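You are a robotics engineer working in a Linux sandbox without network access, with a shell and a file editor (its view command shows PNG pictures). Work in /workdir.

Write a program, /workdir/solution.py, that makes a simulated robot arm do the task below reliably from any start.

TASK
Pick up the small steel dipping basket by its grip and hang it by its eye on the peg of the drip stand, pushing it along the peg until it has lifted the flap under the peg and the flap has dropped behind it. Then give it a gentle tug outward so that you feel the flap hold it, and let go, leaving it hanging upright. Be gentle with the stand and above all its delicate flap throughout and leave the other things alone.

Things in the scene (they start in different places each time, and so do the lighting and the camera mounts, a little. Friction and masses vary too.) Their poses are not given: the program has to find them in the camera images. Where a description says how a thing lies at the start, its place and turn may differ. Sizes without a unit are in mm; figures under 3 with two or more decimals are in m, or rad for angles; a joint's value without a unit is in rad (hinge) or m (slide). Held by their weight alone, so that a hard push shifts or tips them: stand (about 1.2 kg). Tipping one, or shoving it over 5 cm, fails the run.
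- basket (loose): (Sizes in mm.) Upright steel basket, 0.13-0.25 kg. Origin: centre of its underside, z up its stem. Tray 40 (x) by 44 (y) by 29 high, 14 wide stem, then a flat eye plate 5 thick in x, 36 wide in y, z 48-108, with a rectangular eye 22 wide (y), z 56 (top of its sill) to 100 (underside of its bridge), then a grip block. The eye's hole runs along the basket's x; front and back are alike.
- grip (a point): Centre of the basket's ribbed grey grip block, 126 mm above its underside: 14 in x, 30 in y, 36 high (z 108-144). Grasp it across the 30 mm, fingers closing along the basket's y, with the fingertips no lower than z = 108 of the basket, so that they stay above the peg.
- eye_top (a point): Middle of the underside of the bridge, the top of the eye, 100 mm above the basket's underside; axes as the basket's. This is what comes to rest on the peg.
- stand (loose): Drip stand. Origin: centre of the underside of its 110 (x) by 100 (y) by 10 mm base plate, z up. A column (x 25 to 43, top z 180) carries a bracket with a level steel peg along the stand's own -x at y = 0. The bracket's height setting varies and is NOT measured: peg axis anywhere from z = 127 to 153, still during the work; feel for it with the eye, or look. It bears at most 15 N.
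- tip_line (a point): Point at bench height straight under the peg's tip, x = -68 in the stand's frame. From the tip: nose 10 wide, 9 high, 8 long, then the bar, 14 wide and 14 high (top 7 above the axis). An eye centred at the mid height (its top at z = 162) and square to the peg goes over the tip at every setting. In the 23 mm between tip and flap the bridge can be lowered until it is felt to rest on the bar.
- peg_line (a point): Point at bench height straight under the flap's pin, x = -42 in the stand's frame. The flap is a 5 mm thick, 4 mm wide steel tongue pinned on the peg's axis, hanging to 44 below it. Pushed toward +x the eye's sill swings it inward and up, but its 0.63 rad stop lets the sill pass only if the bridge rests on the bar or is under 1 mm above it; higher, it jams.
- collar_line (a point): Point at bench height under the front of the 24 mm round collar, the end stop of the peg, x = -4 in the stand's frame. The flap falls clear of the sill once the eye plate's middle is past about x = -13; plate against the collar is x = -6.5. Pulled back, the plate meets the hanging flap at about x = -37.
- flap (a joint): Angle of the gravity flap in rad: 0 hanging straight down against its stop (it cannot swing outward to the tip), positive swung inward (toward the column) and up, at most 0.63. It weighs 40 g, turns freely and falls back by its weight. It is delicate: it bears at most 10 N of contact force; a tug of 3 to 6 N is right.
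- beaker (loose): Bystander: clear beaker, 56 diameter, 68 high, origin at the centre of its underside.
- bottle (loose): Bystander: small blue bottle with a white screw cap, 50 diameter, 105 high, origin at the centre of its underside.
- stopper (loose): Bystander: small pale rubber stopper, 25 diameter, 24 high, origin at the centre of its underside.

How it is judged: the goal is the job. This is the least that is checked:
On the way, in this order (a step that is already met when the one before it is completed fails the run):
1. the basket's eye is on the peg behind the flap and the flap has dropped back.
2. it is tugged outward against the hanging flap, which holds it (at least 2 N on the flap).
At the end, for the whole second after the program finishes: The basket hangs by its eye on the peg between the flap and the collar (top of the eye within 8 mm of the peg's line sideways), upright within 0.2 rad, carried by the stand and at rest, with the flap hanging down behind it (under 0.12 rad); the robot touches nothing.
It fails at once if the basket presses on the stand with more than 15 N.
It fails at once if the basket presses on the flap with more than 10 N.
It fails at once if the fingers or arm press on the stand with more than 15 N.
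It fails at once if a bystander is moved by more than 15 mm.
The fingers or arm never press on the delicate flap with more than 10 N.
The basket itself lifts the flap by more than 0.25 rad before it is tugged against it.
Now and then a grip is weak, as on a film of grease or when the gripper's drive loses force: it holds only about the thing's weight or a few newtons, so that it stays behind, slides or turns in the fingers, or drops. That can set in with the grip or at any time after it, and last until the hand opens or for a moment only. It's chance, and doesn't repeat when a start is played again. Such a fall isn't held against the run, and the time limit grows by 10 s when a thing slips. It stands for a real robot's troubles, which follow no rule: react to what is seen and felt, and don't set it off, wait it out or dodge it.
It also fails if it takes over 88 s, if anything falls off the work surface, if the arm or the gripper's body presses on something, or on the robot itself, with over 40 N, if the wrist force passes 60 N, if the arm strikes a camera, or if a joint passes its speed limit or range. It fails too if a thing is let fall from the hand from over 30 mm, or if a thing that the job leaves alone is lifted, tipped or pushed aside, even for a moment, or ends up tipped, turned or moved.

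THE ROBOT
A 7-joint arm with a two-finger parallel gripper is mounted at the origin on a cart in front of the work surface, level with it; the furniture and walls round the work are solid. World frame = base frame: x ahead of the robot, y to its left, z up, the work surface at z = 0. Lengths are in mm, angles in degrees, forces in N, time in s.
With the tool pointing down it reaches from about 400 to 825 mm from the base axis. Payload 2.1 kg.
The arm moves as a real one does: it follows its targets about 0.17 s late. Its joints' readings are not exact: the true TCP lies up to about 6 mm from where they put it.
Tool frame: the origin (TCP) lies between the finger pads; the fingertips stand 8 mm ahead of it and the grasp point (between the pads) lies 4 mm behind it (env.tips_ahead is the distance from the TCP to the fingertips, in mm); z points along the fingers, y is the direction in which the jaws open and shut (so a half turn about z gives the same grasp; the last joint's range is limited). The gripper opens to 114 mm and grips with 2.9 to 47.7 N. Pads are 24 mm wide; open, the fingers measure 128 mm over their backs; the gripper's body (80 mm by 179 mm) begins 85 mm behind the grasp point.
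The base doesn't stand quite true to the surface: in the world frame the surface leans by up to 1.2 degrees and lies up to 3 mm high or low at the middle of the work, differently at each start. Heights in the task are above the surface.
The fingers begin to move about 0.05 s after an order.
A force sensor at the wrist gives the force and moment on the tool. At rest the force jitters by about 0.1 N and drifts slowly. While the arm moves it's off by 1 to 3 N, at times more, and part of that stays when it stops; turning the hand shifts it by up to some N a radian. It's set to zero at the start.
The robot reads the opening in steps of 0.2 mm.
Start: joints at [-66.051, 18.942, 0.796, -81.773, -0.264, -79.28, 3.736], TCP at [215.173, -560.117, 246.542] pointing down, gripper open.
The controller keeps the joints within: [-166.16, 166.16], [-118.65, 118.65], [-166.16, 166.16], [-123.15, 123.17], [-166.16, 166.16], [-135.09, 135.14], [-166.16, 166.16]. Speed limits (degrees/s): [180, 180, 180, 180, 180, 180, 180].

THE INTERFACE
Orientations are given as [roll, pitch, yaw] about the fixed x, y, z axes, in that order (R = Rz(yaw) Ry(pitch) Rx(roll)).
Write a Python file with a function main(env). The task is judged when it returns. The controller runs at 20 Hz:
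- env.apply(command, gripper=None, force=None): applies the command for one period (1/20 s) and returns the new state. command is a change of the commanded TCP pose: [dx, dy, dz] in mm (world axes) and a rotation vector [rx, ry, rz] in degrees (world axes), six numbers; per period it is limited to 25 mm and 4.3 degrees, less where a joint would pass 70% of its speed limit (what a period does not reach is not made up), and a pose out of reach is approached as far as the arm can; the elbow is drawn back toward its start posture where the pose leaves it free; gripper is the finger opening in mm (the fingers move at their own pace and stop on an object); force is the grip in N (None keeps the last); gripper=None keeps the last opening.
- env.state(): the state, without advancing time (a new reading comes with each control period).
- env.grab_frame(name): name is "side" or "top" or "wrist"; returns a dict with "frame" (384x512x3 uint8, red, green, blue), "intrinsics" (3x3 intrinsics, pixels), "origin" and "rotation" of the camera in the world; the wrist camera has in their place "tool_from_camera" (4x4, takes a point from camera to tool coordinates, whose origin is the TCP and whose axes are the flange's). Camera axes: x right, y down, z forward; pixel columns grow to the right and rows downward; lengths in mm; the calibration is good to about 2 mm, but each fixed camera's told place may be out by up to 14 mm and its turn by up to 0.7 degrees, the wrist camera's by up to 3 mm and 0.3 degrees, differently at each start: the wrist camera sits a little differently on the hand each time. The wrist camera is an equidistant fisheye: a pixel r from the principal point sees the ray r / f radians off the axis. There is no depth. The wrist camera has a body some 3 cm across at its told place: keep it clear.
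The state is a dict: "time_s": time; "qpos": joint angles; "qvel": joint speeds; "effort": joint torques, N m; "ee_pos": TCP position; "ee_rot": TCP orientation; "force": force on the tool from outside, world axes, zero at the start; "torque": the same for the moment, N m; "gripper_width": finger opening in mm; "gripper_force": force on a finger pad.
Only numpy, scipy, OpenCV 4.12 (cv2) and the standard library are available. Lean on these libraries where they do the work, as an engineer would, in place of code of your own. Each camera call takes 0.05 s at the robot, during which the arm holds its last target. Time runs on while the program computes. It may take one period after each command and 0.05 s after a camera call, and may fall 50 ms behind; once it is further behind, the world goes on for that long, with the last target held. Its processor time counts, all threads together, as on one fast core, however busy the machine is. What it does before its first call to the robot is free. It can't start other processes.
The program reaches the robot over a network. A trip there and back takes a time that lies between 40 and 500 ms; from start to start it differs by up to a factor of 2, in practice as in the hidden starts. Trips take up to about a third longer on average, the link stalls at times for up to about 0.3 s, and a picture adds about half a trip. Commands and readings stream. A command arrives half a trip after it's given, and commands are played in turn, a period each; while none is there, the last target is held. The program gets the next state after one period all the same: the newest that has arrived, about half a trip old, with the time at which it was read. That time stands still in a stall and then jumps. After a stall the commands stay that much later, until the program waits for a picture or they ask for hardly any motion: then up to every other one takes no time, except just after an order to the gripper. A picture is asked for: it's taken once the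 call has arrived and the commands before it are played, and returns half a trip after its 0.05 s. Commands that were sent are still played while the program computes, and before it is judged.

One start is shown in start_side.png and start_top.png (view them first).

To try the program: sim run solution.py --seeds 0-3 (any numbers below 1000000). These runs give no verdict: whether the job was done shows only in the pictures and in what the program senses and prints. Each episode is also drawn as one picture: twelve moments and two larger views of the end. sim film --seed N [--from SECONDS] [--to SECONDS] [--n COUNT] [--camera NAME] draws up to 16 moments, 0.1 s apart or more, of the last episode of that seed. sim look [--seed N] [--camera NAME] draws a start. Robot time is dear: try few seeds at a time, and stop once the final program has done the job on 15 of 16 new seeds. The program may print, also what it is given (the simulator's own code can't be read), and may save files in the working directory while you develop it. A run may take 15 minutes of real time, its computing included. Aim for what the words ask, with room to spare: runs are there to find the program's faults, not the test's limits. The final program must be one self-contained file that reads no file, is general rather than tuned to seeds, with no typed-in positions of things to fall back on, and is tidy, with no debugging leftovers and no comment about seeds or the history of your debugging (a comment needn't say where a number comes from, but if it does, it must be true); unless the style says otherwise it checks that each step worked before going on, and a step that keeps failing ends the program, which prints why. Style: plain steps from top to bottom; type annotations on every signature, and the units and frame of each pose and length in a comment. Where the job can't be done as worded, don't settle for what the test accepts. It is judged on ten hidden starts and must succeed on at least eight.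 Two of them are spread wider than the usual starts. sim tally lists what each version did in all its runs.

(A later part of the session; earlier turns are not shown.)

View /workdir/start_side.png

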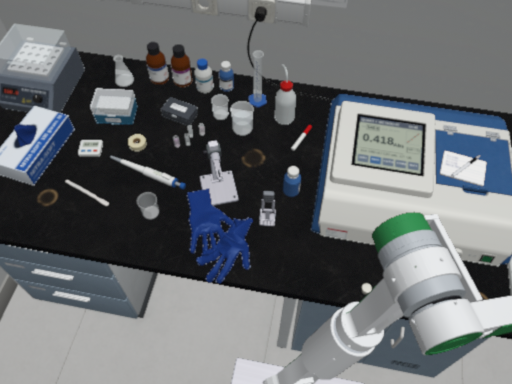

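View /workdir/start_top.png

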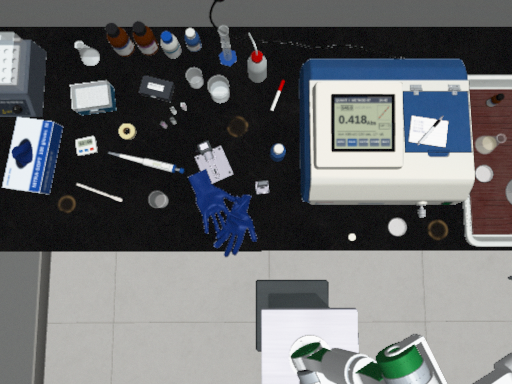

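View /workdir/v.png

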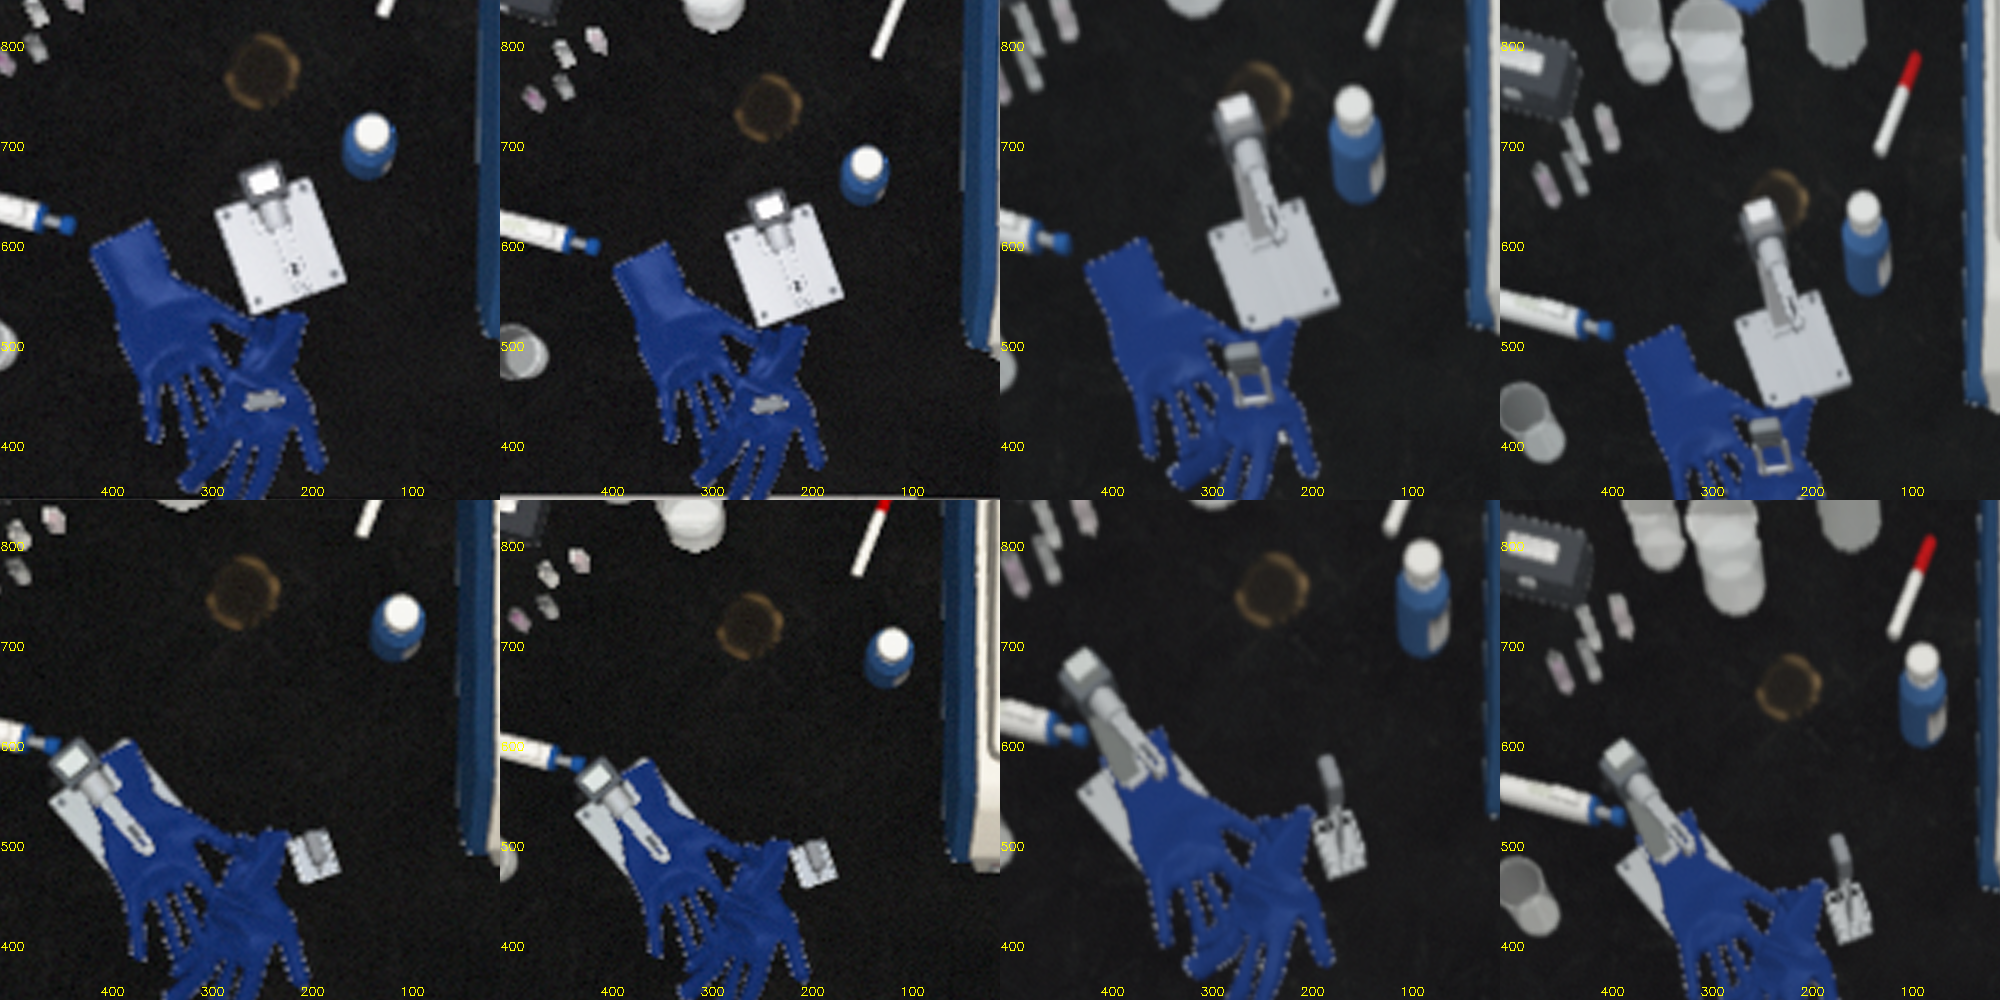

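```bash
cd /workdir; cat > base.py <<'E'
import numpy as np, pickle, time, os
from scipy.spatial.transform import Rotation as Ro
np.set_printoptions(precision=2,suppress=True,linewidth=200)
def down(yaw,pitch=0): return Ro.from_euler('z',yaw,degrees=True)*Ro.from_euler('y',pitch,degrees=True)*Ro.from_euler('x',180,degrees=True)
class Arm:
    def __init__(s,env):
        s.env=env; st=env.state(); s.p=np.array(st['ee_pos']); s.R=Ro.from_euler('xyz',st['ee_rot'],degrees=True); s.log=[]; s.shots=[]
    def step(s,p,R,g=None,f=None):
        st=s.env.apply(np.r_[p-s.p,(R*s.R.inv()).as_rotvec(degrees=True)],g,f); s.p=np.array(p,float); s.R=R
        s.log.append((s.p.copy(),s.R.as_euler('xyz',degrees=True),st)); return st
    def move(s,p,R,v=300,w=60):
        p0,R0=s.p.copy(),s.R; p=np.array(p,float); rv=(R*R0.inv()).as_rotvec()
        n=int(max(6,30*max(np.linalg.norm(p-p0)/v,np.degrees(np.linalg.norm(rv))/w)))
        for i in range(1,n+1):
            a=i/n; a=a*a*(3-2*a); s.step(p0+a*(p-p0),Ro.from_rotvec(a*rv)*R0)
    def wait(s,t,g=None,f=None):
        for i in range(int(t*20)): st=s.step(s.p,s.R,g,f)
        return st
    def shot(s,name='wrist'):
        s.wait(.4); fr=s.env.grab_frame(name); st=s.wait(.05); fr['state']=st; fr['name']=name; s.shots.append(fr)
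        print(st['time_s'],s.p,st['ee_pos']-s.p,st['ee_rot'],st['force'],st['qpos'])
    def save(s,tag): pickle.dump((s.shots,s.log),open(f'/workdir/d/{tag}.pkl','wb'))
E
cat > mk.sh <<'E'
cat base.py $1 > run_tmp.py
E
cat > e1.py <<'E'
def main(env):
    a=Arm(env); a.shot('top'); a.shot('side')
    s0=a.shots[0]['origin'][0]<415
    S,ys,B,yb=((595,232),20,(442,243),8) if s0 else ((530,385),38,(488,193),-70)
    a.move([420,-330,360],down(-38),v=400); a.move([520,250,340],down(25),v=400); a.shot()
    a.move([460,230,280],down(25)); a.shot()
    u=np.array([np.cos(np.radians(ys)),np.sin(np.radians(ys))]); n=np.array([-u[1],u[0]])
    for dx,dy,z in((-60,0,230),(-120,0,200),(-100,70,220),(-100,-70,220),(-170,0,200)):
        a.move([*(S+dx*u+dy*n),z],down(ys)); a.shot()
    u=np.array([np.cos(np.radians(yb)),np.sin(np.radians(yb))])
    for dx,z in((-40,220),(0,200),(0,165)):
        a.move([*(B+dx*u),z],down(yb)); a.shot()
    a.save('e1_%d'%(0 if s0 else 1))
E
sh mk.sh e1.py; sim run run_tmp.py --seeds 0-1
cat > show.py <<'E'
import pickle,sys,numpy as np,cv2
sh,log=pickle.load(open(sys.argv[1],'rb'))
ims=[s['frame'][...,::-1] for s in sh if s['name']=='wrist']
while len(ims)%4: ims.append(0*ims[0])
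cv2.imwrite(sys.argv[2],np.vstack([np.hstack(ims[i:i+4]) for i in range(0,len(ims),4)]))
E
python3 show.py d/e1_0.pkl v.png;python3 show.py d/e1_1.pkl v2.png
```

View /workdir/v.png

View /workdir/v2.png

```text
seed 0: ran (18.47 s)
  peaks (forces smoothed over 0.04 s; joint_speed as a share of its limit): {'wrist_N': 2.11, 'joint_speed': 0.47}
  printed:
    0.7083 [ 218.25 -557.15  244.38] [ 0.17  0.11 -0.01] [-179.69    0.26  -68.83] [-0.17 -0.19 -0.02] [-65.97  18.94   0.99 -82.02   0.   -79.28   3.8 ]
    1.55 [ 218.25 -557.15  244.38] [0.19 0.12 0.  ] [-179.69    0.26  -68.83] [ 0.23 -0.01 -0.08] [-65.97  18.94   1.   -82.02   0.   -79.28   3.8 ]
    5.775 [520. 250. 340.] [-3.64 -1.87  2.21] [179.71  -0.27  24.98] [-9.99 -7.44  0.26] [  9.88  11.55  24.61 -79.38  -5.11 -89.88   9.05]
    7.0 [460. 230. 280.] [-3.16 -2.81  2.4 ] [179.7   -0.24  24.89] [-10.08  -6.93  -0.04] [ 16.3    5.28  16.01 -93.92  -1.81 -80.81   7.65]
    8.275 [538.62 211.48 230.  ] [-3.34 -1.2   2.4 ] [179.71  -0.35  20.07] [-9.7  -6.62 -0.25] [ 17.18  14.83  10.16 -88.92  -3.   -76.18   7.65]
    9.4 [482.24 190.96 200.  ] [-2.99 -2.98  2.18] [179.69  -0.22  19.86] [-9.7  -6.65  0.04] [ 20.49   9.47   5.99 -99.57  -1.39 -70.83   7.  ]
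    10.6333 [477.09 263.58 220.  ] [-2.9  -3.29  2.08] [179.68  -0.29  19.81] [-9.77 -6.8   0.09] [ 27.23  11.66   6.72 -94.27  -1.81 -73.95  14.5 ]
    12.1583 [524.97 132.02 220.  ] [-3.14 -2.64  2.04] [179.74  -0.26  19.88] [-9.89 -6.39 -0.27] [ 18.39  12.27  -0.43 -93.65  -0.17 -73.8   -1.87]
    13.475 [435.25 173.86 200.  ] [-2.9  -3.16  2.17] [179.66  -0.23  19.84] [-10.13  -6.72  -0.09] [  26.39    4.5    -0.02 -105.32   -0.39  -69.99    6.66]
    14.65 [402.39 237.43 220.  ] [-3.02 -3.02  2.42] [179.74  -0.35   7.85] [-9.43 -5.11 -0.17] [  33.52    3.22    1.83 -103.97   -0.52  -72.61   27.65]
    15.775 [442. 243. 200.] [-2.89 -3.1   2.33] [179.7   -0.3    7.85] [-9.33 -4.83 -0.32] [  32.92    8.64    0.26 -100.63   -0.46  -70.59   25.47]
    16.9583 [442. 243. 165.] [-2.98 -2.89  2.29] [179.71  -0.28   7.86] [-9.36 -4.87 -0.09] [  33.85   10.39   -0.77 -103.35   -0.27  -66.12   25.33]
seed 1: ran (20.11 s)
  peaks (forces smoothed over 0.04 s; joint_speed as a share of its limit): {'wrist_N': 2.14, 'joint_speed': 0.3}
  printed:
    0.675 [ 217.05 -558.39  244.35] [-0.31 -0.1   0.03] [-179.7     0.13  -68.93] [-0.28  0.13 -0.27] [-66.15  18.94   0.97 -82.02  -0.01 -79.15   3.7 ]
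    1.4417 [ 217.05 -558.39  244.35] [-0.33 -0.11  0.02] [-179.7     0.13  -68.93] [0.04 0.12 0.11] [-66.15  18.94   0.97 -82.02  -0.01 -79.15   3.7 ]
    5.6083 [520. 250. 340.] [-3.07 -1.45  2.24] [179.67   0.01  24.99] [ 0.62  8.78 -0.03] [  9.95  11.85  24.66 -79.03  -5.23 -90.24   9.14]
    6.7667 [460. 230. 280.] [-0.75 -3.76  2.45] [179.68  -0.15  24.66] [0.78 8.19 0.3 ] [ 16.24   5.57  15.9  -93.6   -1.89 -80.94   7.71]
    8.1833 [482.72 348.06 230.  ] [-0.63 -4.93  2.38] [179.59  -0.04  37.66] [ 0.2   9.27 -0.17] [ 27.53  16.46  15.05 -86.9   -4.75 -77.21   5.38]
    9.2417 [435.44 311.12 200.  ] [-1.8  -1.15  2.22] [179.71  -0.13  37.96] [-0.16  9.49  0.13] [ 31.2   11.1    9.96 -97.59  -2.33 -71.38   3.76]
    10.35 [408.1  378.59 220.  ] [-1.7  -2.17  2.1 ] [179.67  -0.13  37.82] [-0.21  9.02  0.15] [ 38.87  12.89   9.62 -92.73  -2.58 -74.5   11.12]
    11.825 [494.3  268.27 220.  ] [-2.35 -1.65  2.21] [179.71  -0.07  37.95] [-0.1   9.2  -0.08] [ 30.63  14.54   2.19 -90.7   -0.86 -74.68  -4.98]
    13.0833 [396.04 280.34 200.  ] [-1.61 -1.72  2.17] [179.69  -0.12  37.87] [-0.19  9.43  0.1 ] [  38.52    6.46    1.44 -103.12   -0.5   -70.31    2.25]
    16.4917 [474.32 230.59 220.  ] [-1.6  -1.64  1.84] [179.67  -0.14 -70.1 ] [-0.46  0.02  0.22] [ 37.06  12.61  -8.45 -93.66   1.82 -74.22  98.41]
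    17.5583 [488. 193. 200.] [-2.4  -0.69  1.97] [179.64  -0.11 -69.85] [-0.08  0.08 -0.25] [ 32.73  12.99  -8.3  -95.84   1.87 -71.68  93.89]
    18.625 [488. 193. 165.] [-1.88 -1.68  1.93] [179.67  -0.13 -70.08] [-0.22 -0.3  -0.06] [ 31.52  14.3   -7.02 -98.89   1.77 -67.27  94.09]
seed 0 drawn, picture: /workdir/pics/film_4_0.png
seed 1 drawn, picture: /workdir/pics/film_4_1.png
2 run
```

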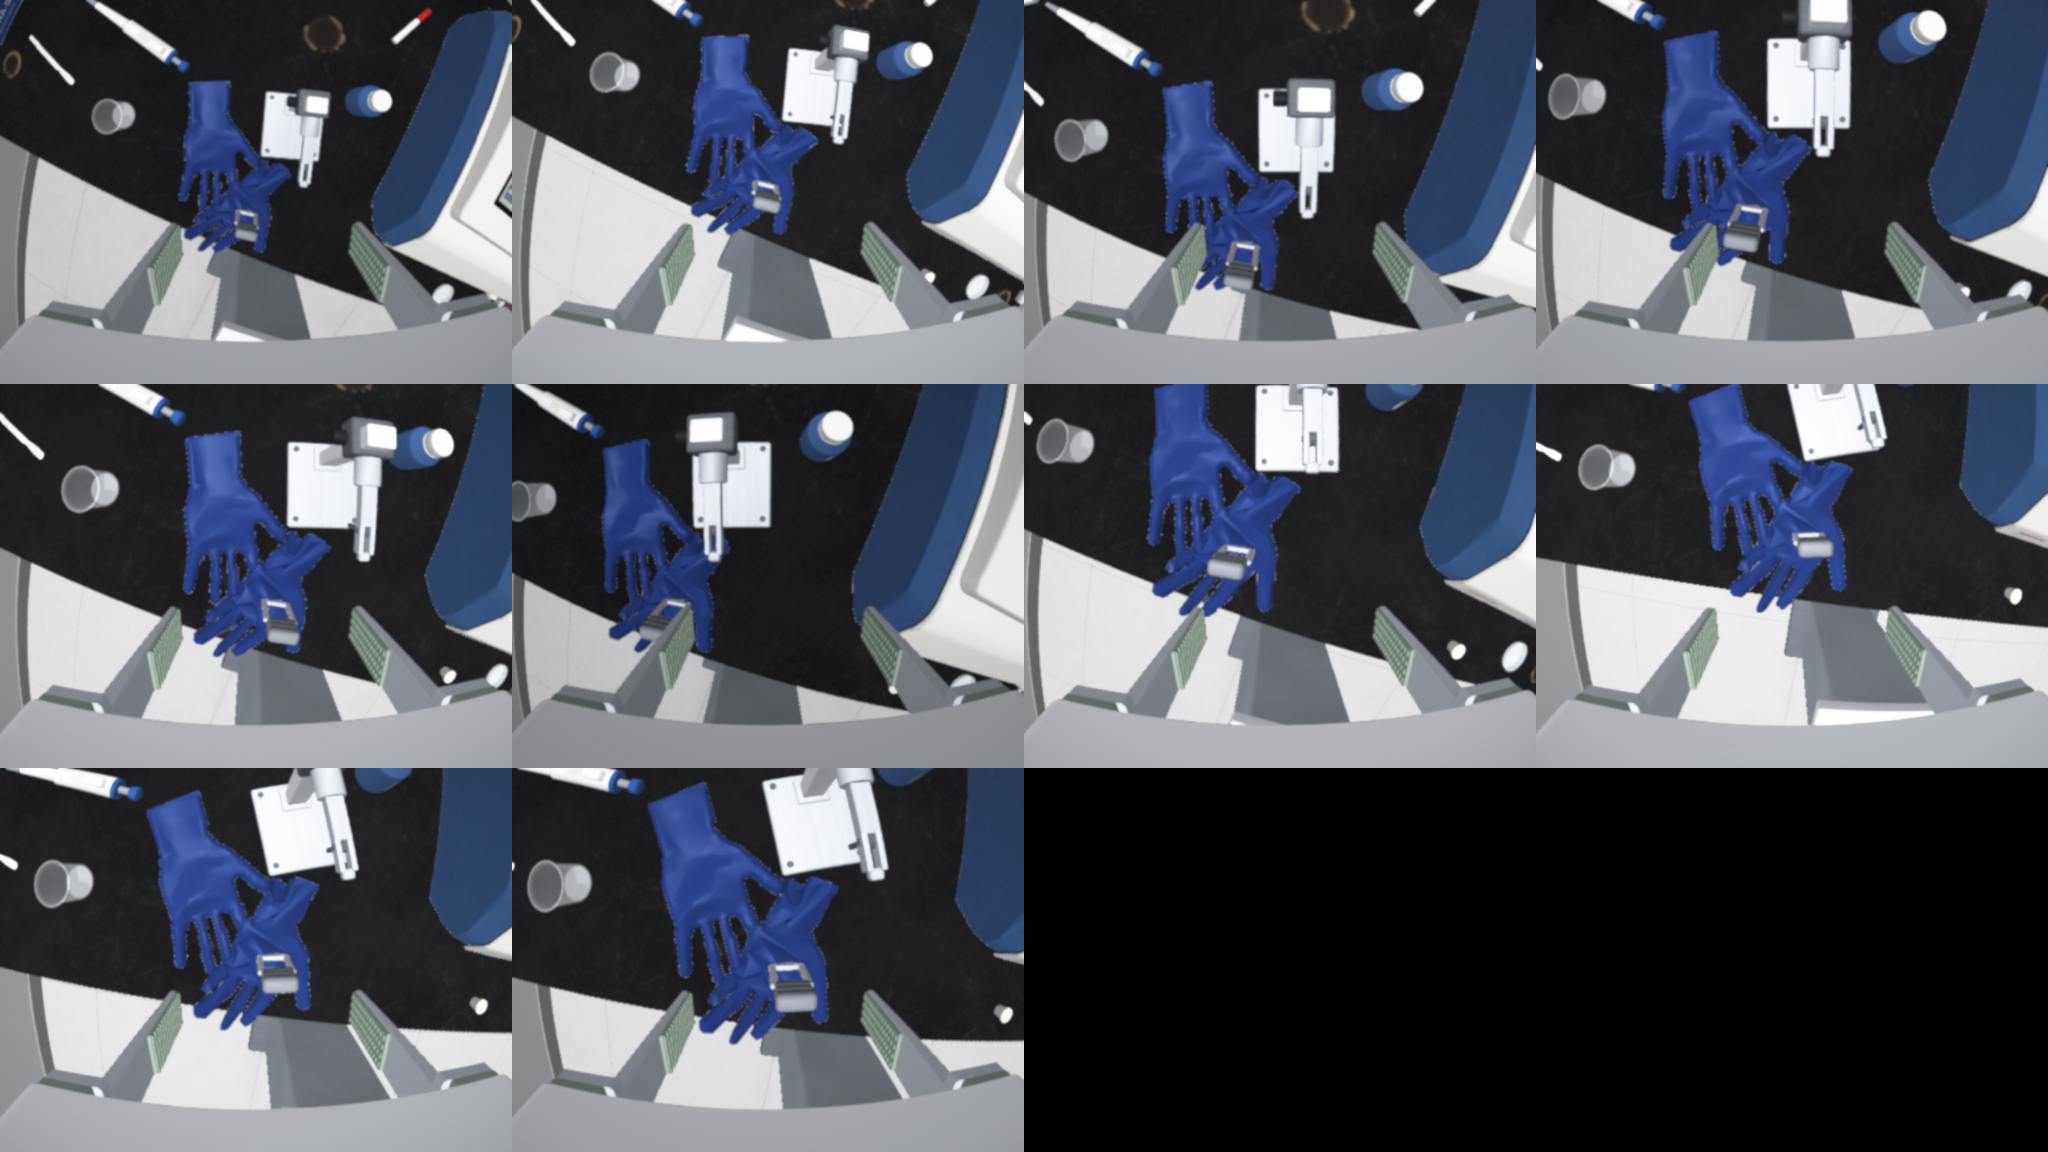

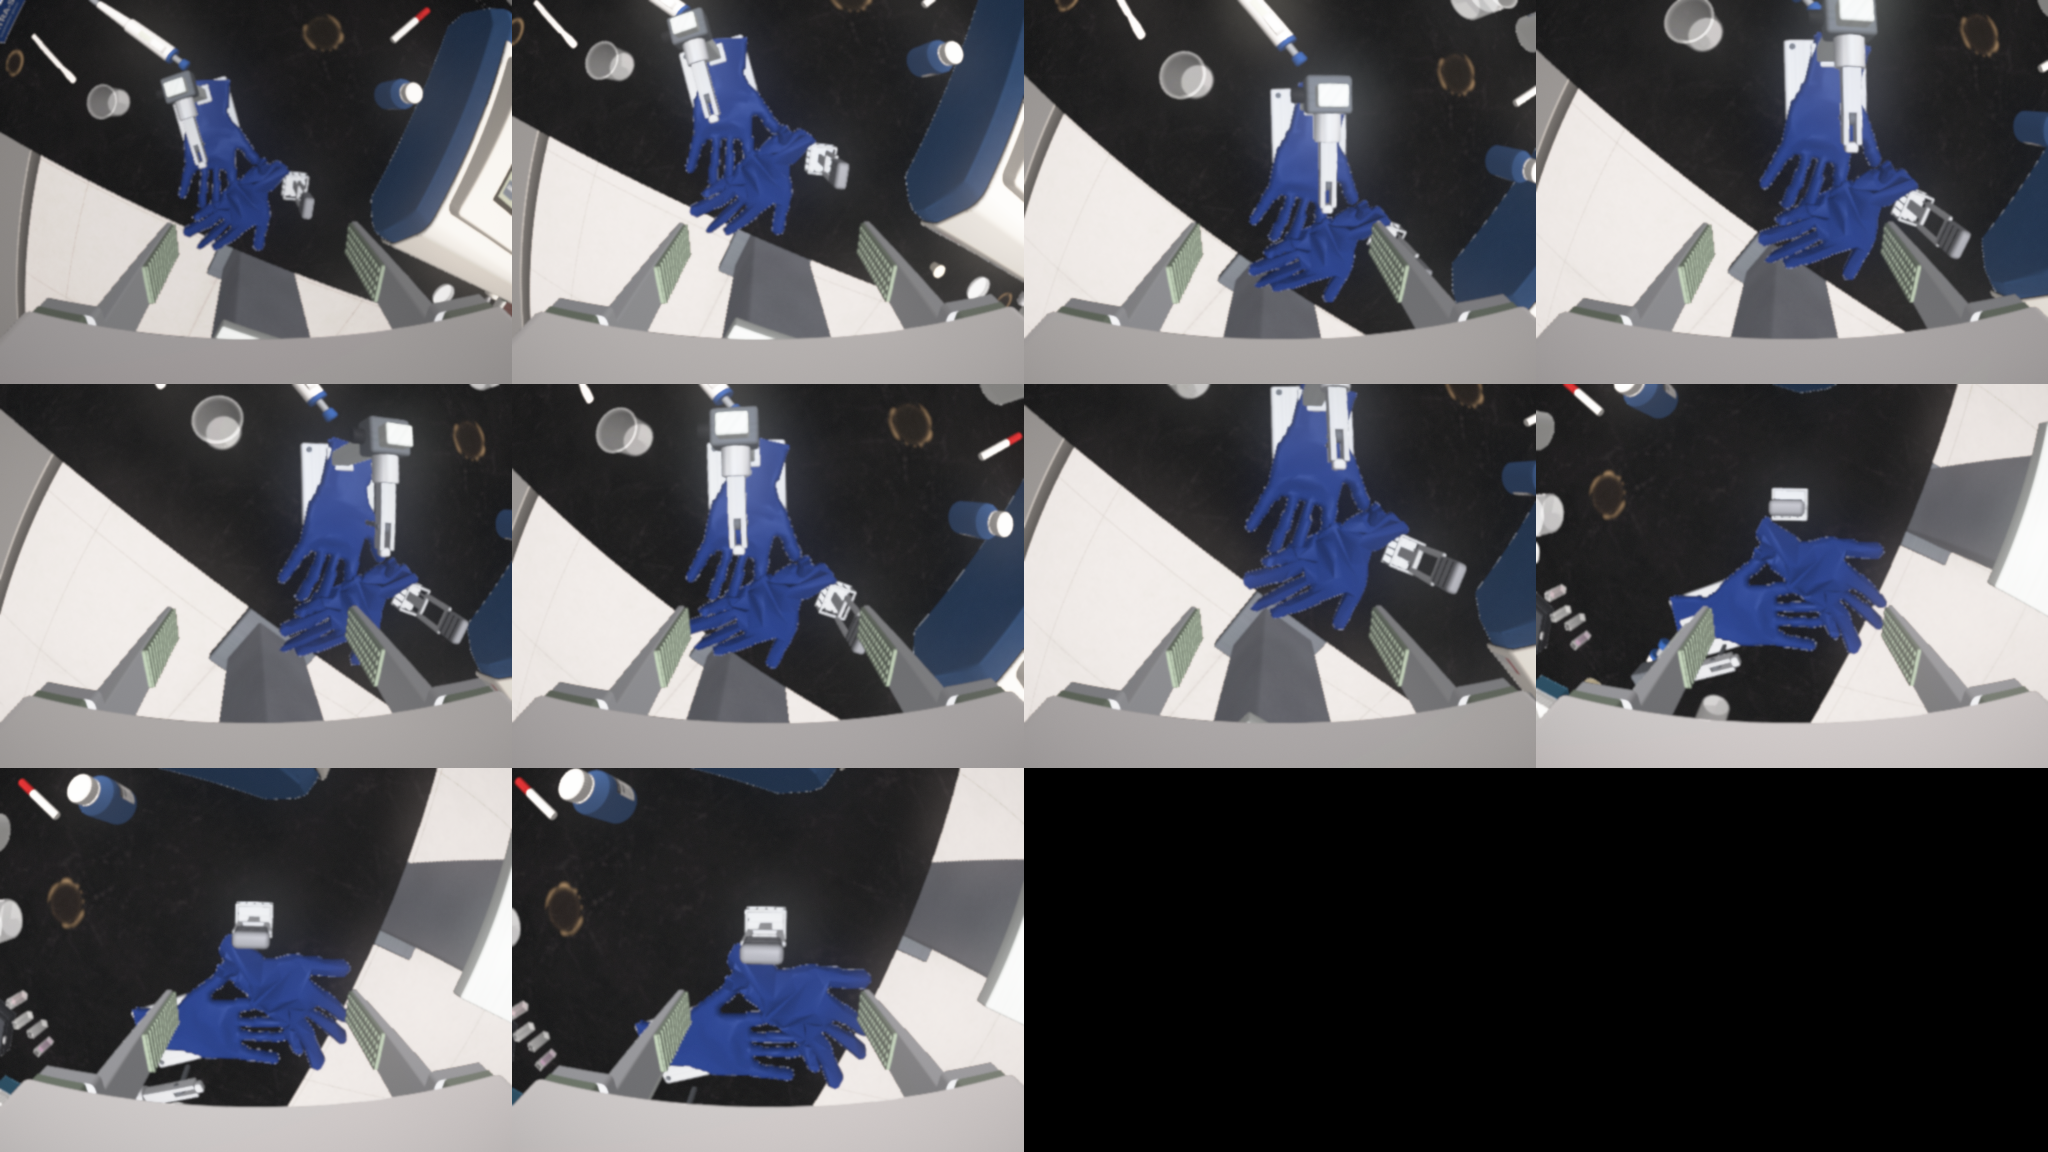

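```bash
cd /workdir; cat > t2.py <<'E'
import pickle,numpy as np,cv2
a=[s['frame'][...,::-1] for s in pickle.load(open('d/e1_0.pkl','rb'))[0][2:]]
b=[s['frame'][...,::-1] for s in pickle.load(open('d/e1_1.pkl','rb'))[0][2:]]
def c(im,x,y,w=110,h=170,k=4.5): return cv2.resize(im[y:y+h,x:x+w],None,fx=k,fy=k,interpolation=cv2.INTER_CUBIC)
cv2.imwrite('v.png',np.vstack([np.hstack([c(a[2],220,65),c(a[4],300,20),c(b[4],320,20),c(a[8],270,0)]),np.hstack([c(a[9],230,130),c(b[3],335,130),c(b[9],200,80),c(a[2],170,170)])]))
E
python3 t2.py; python3 -c "import matplotlib; print(matplotlib.__version__)"
python3 -c "
import pickle,numpy as np
np.set_printoptions(precision=2,suppress=True,linewidth=200)
sh,log=pickle.load(open('d/e1_1.pkl','rb'))
for p,r,s in log[95:190]: print(round(s['time_s'],2),p,s['ee_pos'],s['force'],s['torque'])
"
```

View /workdir/v.png

View /workdir/pics/film_4_1.png

```text
5.66 [517.42 249.14 337.42] [517.17 248.45 342.23] [ 0.65  8.54 -0.04] [0.09 0.01 0.14]
5.71 [510.62 246.88 330.62] [517.39 247.98 342.22] [ 0.49  8.27 -0.36] [0.06 0.   0.13]
5.76 [501.02 243.67 321.02] [517.57 248.01 342.18] [ 0.56  8.62 -0.15] [ 0.06 -0.01  0.14]
5.81 [490. 240. 310.] [517.65 248.13 342.16] [ 0.45  8.33 -0.02] [0.07 0.   0.14]
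5.86 [478.98 236.33 298.98] [517.73 248.26 342.08] [ 0.66  8.21 -0.04] [0.05 0.01 0.13]
5.91 [469.38 233.12 289.38] [518.43 248.64 341.44] [0.2  9.02 0.5 ] [ 0.05 -0.01  0.14]
5.96 [462.58 230.86 282.58] [518.31 248.72 338.16] [2.01 9.5  0.1 ] [ 0.18 -0.19  0.14]
6.01 [460. 230. 280.] [513.11 245.68 332.57] [0.61 8.49 1.31] [ 0.07 -0.01  0.14]
6.06 [460. 230. 280.] [506.29 242.81 325.26] [1.74 7.17 2.18] [ 0.05 -0.04  0.13]
6.11 [460. 230. 280.] [497.34 240.53 316.67] [ 0.8  10.36  0.46] [ 0.07 -0.01  0.14]
6.15 [460. 230. 280.] [489.35 238.39 309.22] [ 1.78  9.   -0.32] [ 0.06 -0.02  0.13]
6.21 [460. 230. 280.] [477.12 235.17 299.58] [0.57 9.19 0.39] [ 0.06 -0.02  0.14]
6.25 [460. 230. 280.] [470.41 234.12 294.03] [0.3  9.75 0.37] [0.07 0.05 0.13]
6.3 [460. 230. 280.] [465.43 233.56 289.48] [ 0.74  8.17 -1.12] [0.05 0.05 0.13]
6.36 [460. 230. 280.] [461.94 233.37 286.22] [ 0.31  9.3  -0.66] [0.09 0.03 0.14]
6.41 [460. 230. 280.] [460.44 232.26 284.59] [0.74 8.9  0.5 ] [0.05 0.02 0.14]
6.77 [460. 230. 280.] [459.25 226.24 282.45] [0.78 8.19 0.3 ] [ 0.05 -0.01  0.14]
6.82 [460.38 231.99 279.16] [459.   226.69 282.43] [ 0.79  8.55 -0.65] [0.06 0.   0.15]
6.87 [461.45 237.52 276.81] [458.7  227.25 282.43] [ 1.21  8.72 -0.08] [ 0.05 -0.01  0.14]
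6.92 [463.07 245.96 273.24] [458.33 228.02 282.43] [ 0.1   8.75 -0.32] [ 0.05 -0.    0.14]
6.97 [465.13 256.65 268.71] [458.03 228.86 282.42] [0.5  8.69 0.54] [ 0.06 -0.01  0.14]
7.02 [467.5  268.96 263.5 ] [457.64 229.47 282.43] [0.8  8.28 0.18] [0.05 0.01 0.14]
7.07 [470.05 282.23 257.88] [457.46 230.09 282.28] [0.87 8.03 0.44] [0.04 0.01 0.13]
7.12 [472.67 295.83 252.12] [457.57 230.93 280.81] [-0.4   9.12  0.73] [0.02 0.03 0.13]
7.17 [475.22 309.1  246.5 ] [459.16 233.22 278.52] [ 0.1   8.58 -0.09] [-0.01  0.01  0.14]
7.22 [477.59 321.41 241.29] [460.9  239.43 275.69] [ 0.46  8.64 -0.95] [0.05 0.04 0.13]
7.27 [479.65 332.1  236.76] [463.03 248.25 272.1 ] [ 0.59  6.33 -0.26] [0.02 0.   0.14]
7.32 [481.27 340.54 233.19] [465.41 259.01 267.7 ] [-0.39  6.48 -0.02] [ 0.03 -0.01  0.13]
7.37 [482.34 346.07 230.84] [467.66 271.12 262.68] [-1.49  7.92  1.21] [0.06 0.   0.14]
7.42 [482.72 348.06 230.  ] [469.97 283.77 257.36] [ 0.66  8.22 -0.12] [ 0.06 -0.    0.14]
7.47 [482.72 348.06 230.  ] [472.18 296.52 251.99] [1.67 7.62 2.33] [ 0.07 -0.01  0.14]
7.52 [482.72 348.06 230.  ] [474.1  309.23 246.78] [-0.33  8.74  0.38] [ 0.07 -0.    0.14]
7.57 [482.72 348.06 230.  ] [475.89 322.06 242.08] [-1.27  8.01 -0.85] [0.08 0.   0.14]
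7.62 [482.72 348.06 230.  ] [476.81 334.23 238.22] [-0.8   9.75 -1.06] [ 0.17 -0.04  0.14]
7.67 [482.72 348.06 230.  ] [476.65 341.16 235.39] [-1.01  8.03 -0.44] [0.15 0.03 0.13]
7.72 [482.72 348.06 230.  ] [477.82 344.52 233.79] [0.22 9.47 0.38] [ 0.09 -0.01  0.14]
7.77 [482.72 348.06 230.  ] [478.37 346.6  232.97] [-0.26  8.97  0.57] [0.1  0.01 0.14]
7.81 [482.72 348.06 230.  ] [478.96 347.29 232.69] [-0.44  9.77  0.42] [ 0.09 -0.    0.15]
8.18 [482.72 348.06 230.  ] [482.09 343.13 232.38] [ 0.2   9.27 -0.17] [ 0.06 -0.01  0.15]
8.23 [479.22 345.32 227.78] [481.37 342.92 232.33] [-0.19  9.66 -0.48] [ 0.06 -0.01  0.15]
8.28 [470.46 338.48 222.22] [480.65 343.22 232.26] [-0.8   9.45  0.07] [0.06 0.01 0.14]
8.33 [459.08 329.59 215.  ] [480.53 344.27 232.26] [-0.38  9.1   0.06] [ 0.07 -0.01  0.15]
8.38 [447.7  320.7  207.78] [480.09 345.36 232.26] [-0.47  9.13  0.62] [0.07 0.01 0.15]
8.43 [438.94 313.86 202.22] [479.82 346.37 232.22] [-0.19  9.54  0.02] [0.06 0.02 0.15]
8.48 [435.44 311.12 200.  ] [480.19 347.87 231.53] [ 0.52  9.56 -0.09] [ 0.04 -0.03  0.14]
8.53 [435.44 311.12 200.  ] [477.65 347.12 228.69] [ 0.04 10.1   0.61] [ 0.09 -0.08  0.15]
8.58 [435.44 311.12 200.  ] [470.86 342.22 224.29] [ 0.73 11.16 -0.31] [ 0.11 -0.06  0.15]
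8.63 [435.44 311.12 200.  ] [462.5  335.94 219.15] [-0.44 10.23  0.03] [0.08 0.   0.15]
8.68 [435.44 311.12 200.  ] [453.59 328.9  214.01] [ 0.12  9.71 -1.59] [ 0.08 -0.    0.14]
8.73 [435.44 311.12 200.  ] [444.64 321.54 209.7 ] [-1.38  7.18 -1.09] [-0.08  0.18  0.15]
8.78 [435.44 311.12 200.  ] [440.52 317.66 206.77] [ 0.3   8.83 -0.8 ] [0.05 0.01 0.15]
8.83 [435.44 311.12 200.  ] [437.73 315.01 204.93] [-0.02  8.54 -0.04] [0.04 0.03 0.15]
8.88 [435.44 311.12 200.  ] [436.09 313.41 203.77] [-0.58  8.67 -0.24] [0.04 0.01 0.14]
9.24 [435.44 311.12 200.  ] [433.64 309.97 202.22] [-0.16  9.49  0.13] [0.06 0.01 0.15]
9.29 [433.92 314.86 201.11] [433.63 309.81 202.21] [-0.28  9.8   0.06] [ 0.07 -0.    0.15]
9.34 [430.02 324.5  203.97] [433.62 309.69 202.22] [-0.37  9.22  0.01] [0.07 0.   0.14]
9.39 [424.68 337.68 207.87] [433.61 309.6  202.22] [-0.27  9.44 -0.06] [0.07 0.   0.15]
9.44 [418.86 352.04 212.13] [433.6  309.54 202.22] [-0.4   9.43  0.1 ] [ 0.06 -0.    0.14]
9.49 [413.52 365.22 216.03] [433.52 309.49 202.23] [-0.2   9.45 -0.19] [ 0.05 -0.    0.15]
9.54 [409.62 374.86 218.89] [433.15 309.81 202.23] [0.14 9.53 0.08] [ 0.06 -0.01  0.15]
9.59 [408.1  378.59 220.  ] [432.16 310.02 203.06] [-0.19  9.42 -0.21] [ 0.04 -0.02  0.15]
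9.64 [408.1  378.59 220.  ] [431.92 313.46 205.9 ] [ 0.29  7.06 -0.83] [-0.06 -0.09  0.14]
9.69 [408.1  378.59 220.  ] [427.53 324.8  209.21] [2.58 7.84 1.04] [-0.05 -0.1   0.15]
9.74 [408.1  378.59 220.  ] [422.   337.8  212.49] [1.59 8.31 1.03] [ 0.02 -0.05  0.14]
9.79 [408.1  378.59 220.  ] [416.43 351.36 215.84] [0.41 7.34 2.91] [ 0.04 -0.03  0.14]
9.84 [408.1  378.59 220.  ] [411.07 364.91 218.36] [-1.78 10.15  2.  ] [0.24 0.19 0.16]
9.89 [408.1  378.59 220.  ] [408.71 371.03 220.33] [-0.58  9.57  0.56] [0.15 0.07 0.15]
9.93 [408.1  378.59 220.  ] [407.53 372.93 221.21] [ 0.44  9.37 -0.05] [ 0.05 -0.01  0.15]
9.99 [408.1  378.59 220.  ] [406.16 375.5  221.72] [-0.56  9.7  -0.46] [0.09 0.03 0.15]
10.35 [408.1  378.59 220.  ] [406.41 376.43 222.1 ] [-0.21  9.02  0.15] [0.06 0.01 0.14]
10.4 [409.36 376.99 220.  ] [406.35 376.42 222.11] [ 0.05  9.4  -0.03] [0.07 0.01 0.14]
10.45 [412.88 372.48 220.  ] [406.28 376.44 222.11] [-0.03  9.39  0.24] [0.07 0.   0.14]
10.5 [418.28 365.57 220.  ] [406.24 376.43 222.12] [-0.1   9.14  0.06] [0.07 0.01 0.14]
10.55 [425.19 356.72 220.  ] [406.2  376.46 222.15] [0.13 9.19 0.02] [0.07 0.   0.14]
10.59 [433.23 346.43 220.  ] [406.17 376.47 222.15] [-0.16  9.35 -0.09] [0.08 0.01 0.14]
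10.65 [442.03 335.17 220.  ] [406.51 376.04 222.16] [-0.25  9.46 -0.1 ] [0.09 0.02 0.14]
10.7 [451.2  323.43 220.  ] [407.62 374.54 222.16] [-0.56  9.24  0.67] [0.09 0.02 0.14]
10.75 [460.37 311.69 220.  ] [409.74 371.73 222.15] [-0.81 10.48 -0.72] [0.12 0.05 0.15]
10.8 [469.17 300.44 220.  ] [413.95 366.78 222.17] [-2.15 11.58 -0.5 ] [0.11 0.05 0.15]
10.85 [477.21 290.14 220.  ] [420.01 359.7  222.2 ] [-2.1  11.44  1.36] [0.1  0.03 0.14]
10.9 [484.12 281.3  220.  ] [427.17 350.92 222.22] [-0.56 10.57  1.4 ] [0.09 0.02 0.15]
10.95 [489.52 274.38 220.  ] [435.18 340.9  222.24] [ 0.55 11.01  2.13] [0.09 0.03 0.15]
10.99 [493.04 269.88 220.  ] [442.32 331.93 222.24] [-0.13  8.08  0.93] [0.07 0.01 0.14]
11.05 [494.3  268.27 220.  ] [452.59 318.91 222.25] [-2.15  9.08  1.95] [0.06 0.   0.15]
11.1 [494.3  268.27 220.  ] [461.21 307.81 222.23] [-0.88  8.86  1.13] [0.05 0.   0.15]
11.15 [494.3  268.27 220.  ] [469.39 297.13 222.22] [ 0.46  9.34 -0.8 ] [ 0.06 -0.01  0.14]
11.2 [494.3  268.27 220.  ] [477.16 286.83 222.19] [-0.57 10.03  1.12] [ 0.07 -0.01  0.15]
11.25 [494.3  268.27 220.  ] [484.28 277.02 222.22] [1.13 9.84 1.13] [ 0.06 -0.02  0.15]
11.3 [494.3  268.27 220.  ] [489.51 268.73 222.41] [-0.21  9.22  0.49] [-0.05 -0.08  0.15]
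11.34 [494.3  268.27 220.  ] [490.86 265.83 222.43] [0.48 8.9  0.26] [-0.05 -0.08  0.17]
11.4 [494.3  268.27 220.  ] [490.15 265.53 222.16] [-0.11  7.62  0.13] [-0.1   0.02  0.14]
11.45 [494.3  268.27 220.  ] [490.54 266.91 222.08] [ 0.52  8.22 -0.27] [ 0.01 -0.05  0.14]
11.82 [494.3  268.27 220.  ] [491.95 266.62 222.21] [-0.1   9.2  -0.08] [ 0.07 -0.    0.15]
11.87 [491.54 268.61 219.44] [491.97 266.72 222.21] [-0.44  9.38  0.06] [0.06 0.   0.15]
11.93 [484.08 269.53 217.92] [492.07 266.71 222.2 ] [-0.2   9.3   0.14] [0.07 0.01 0.14]
Traceback (most recent call last):
  File "<string>", line 1, in <module>
    import matplotlib; print(matplotlib.__version__)
    ^^^^^^^^^^^^^^^^^
ModuleNotFoundError: No module named 'matplotlib'
```

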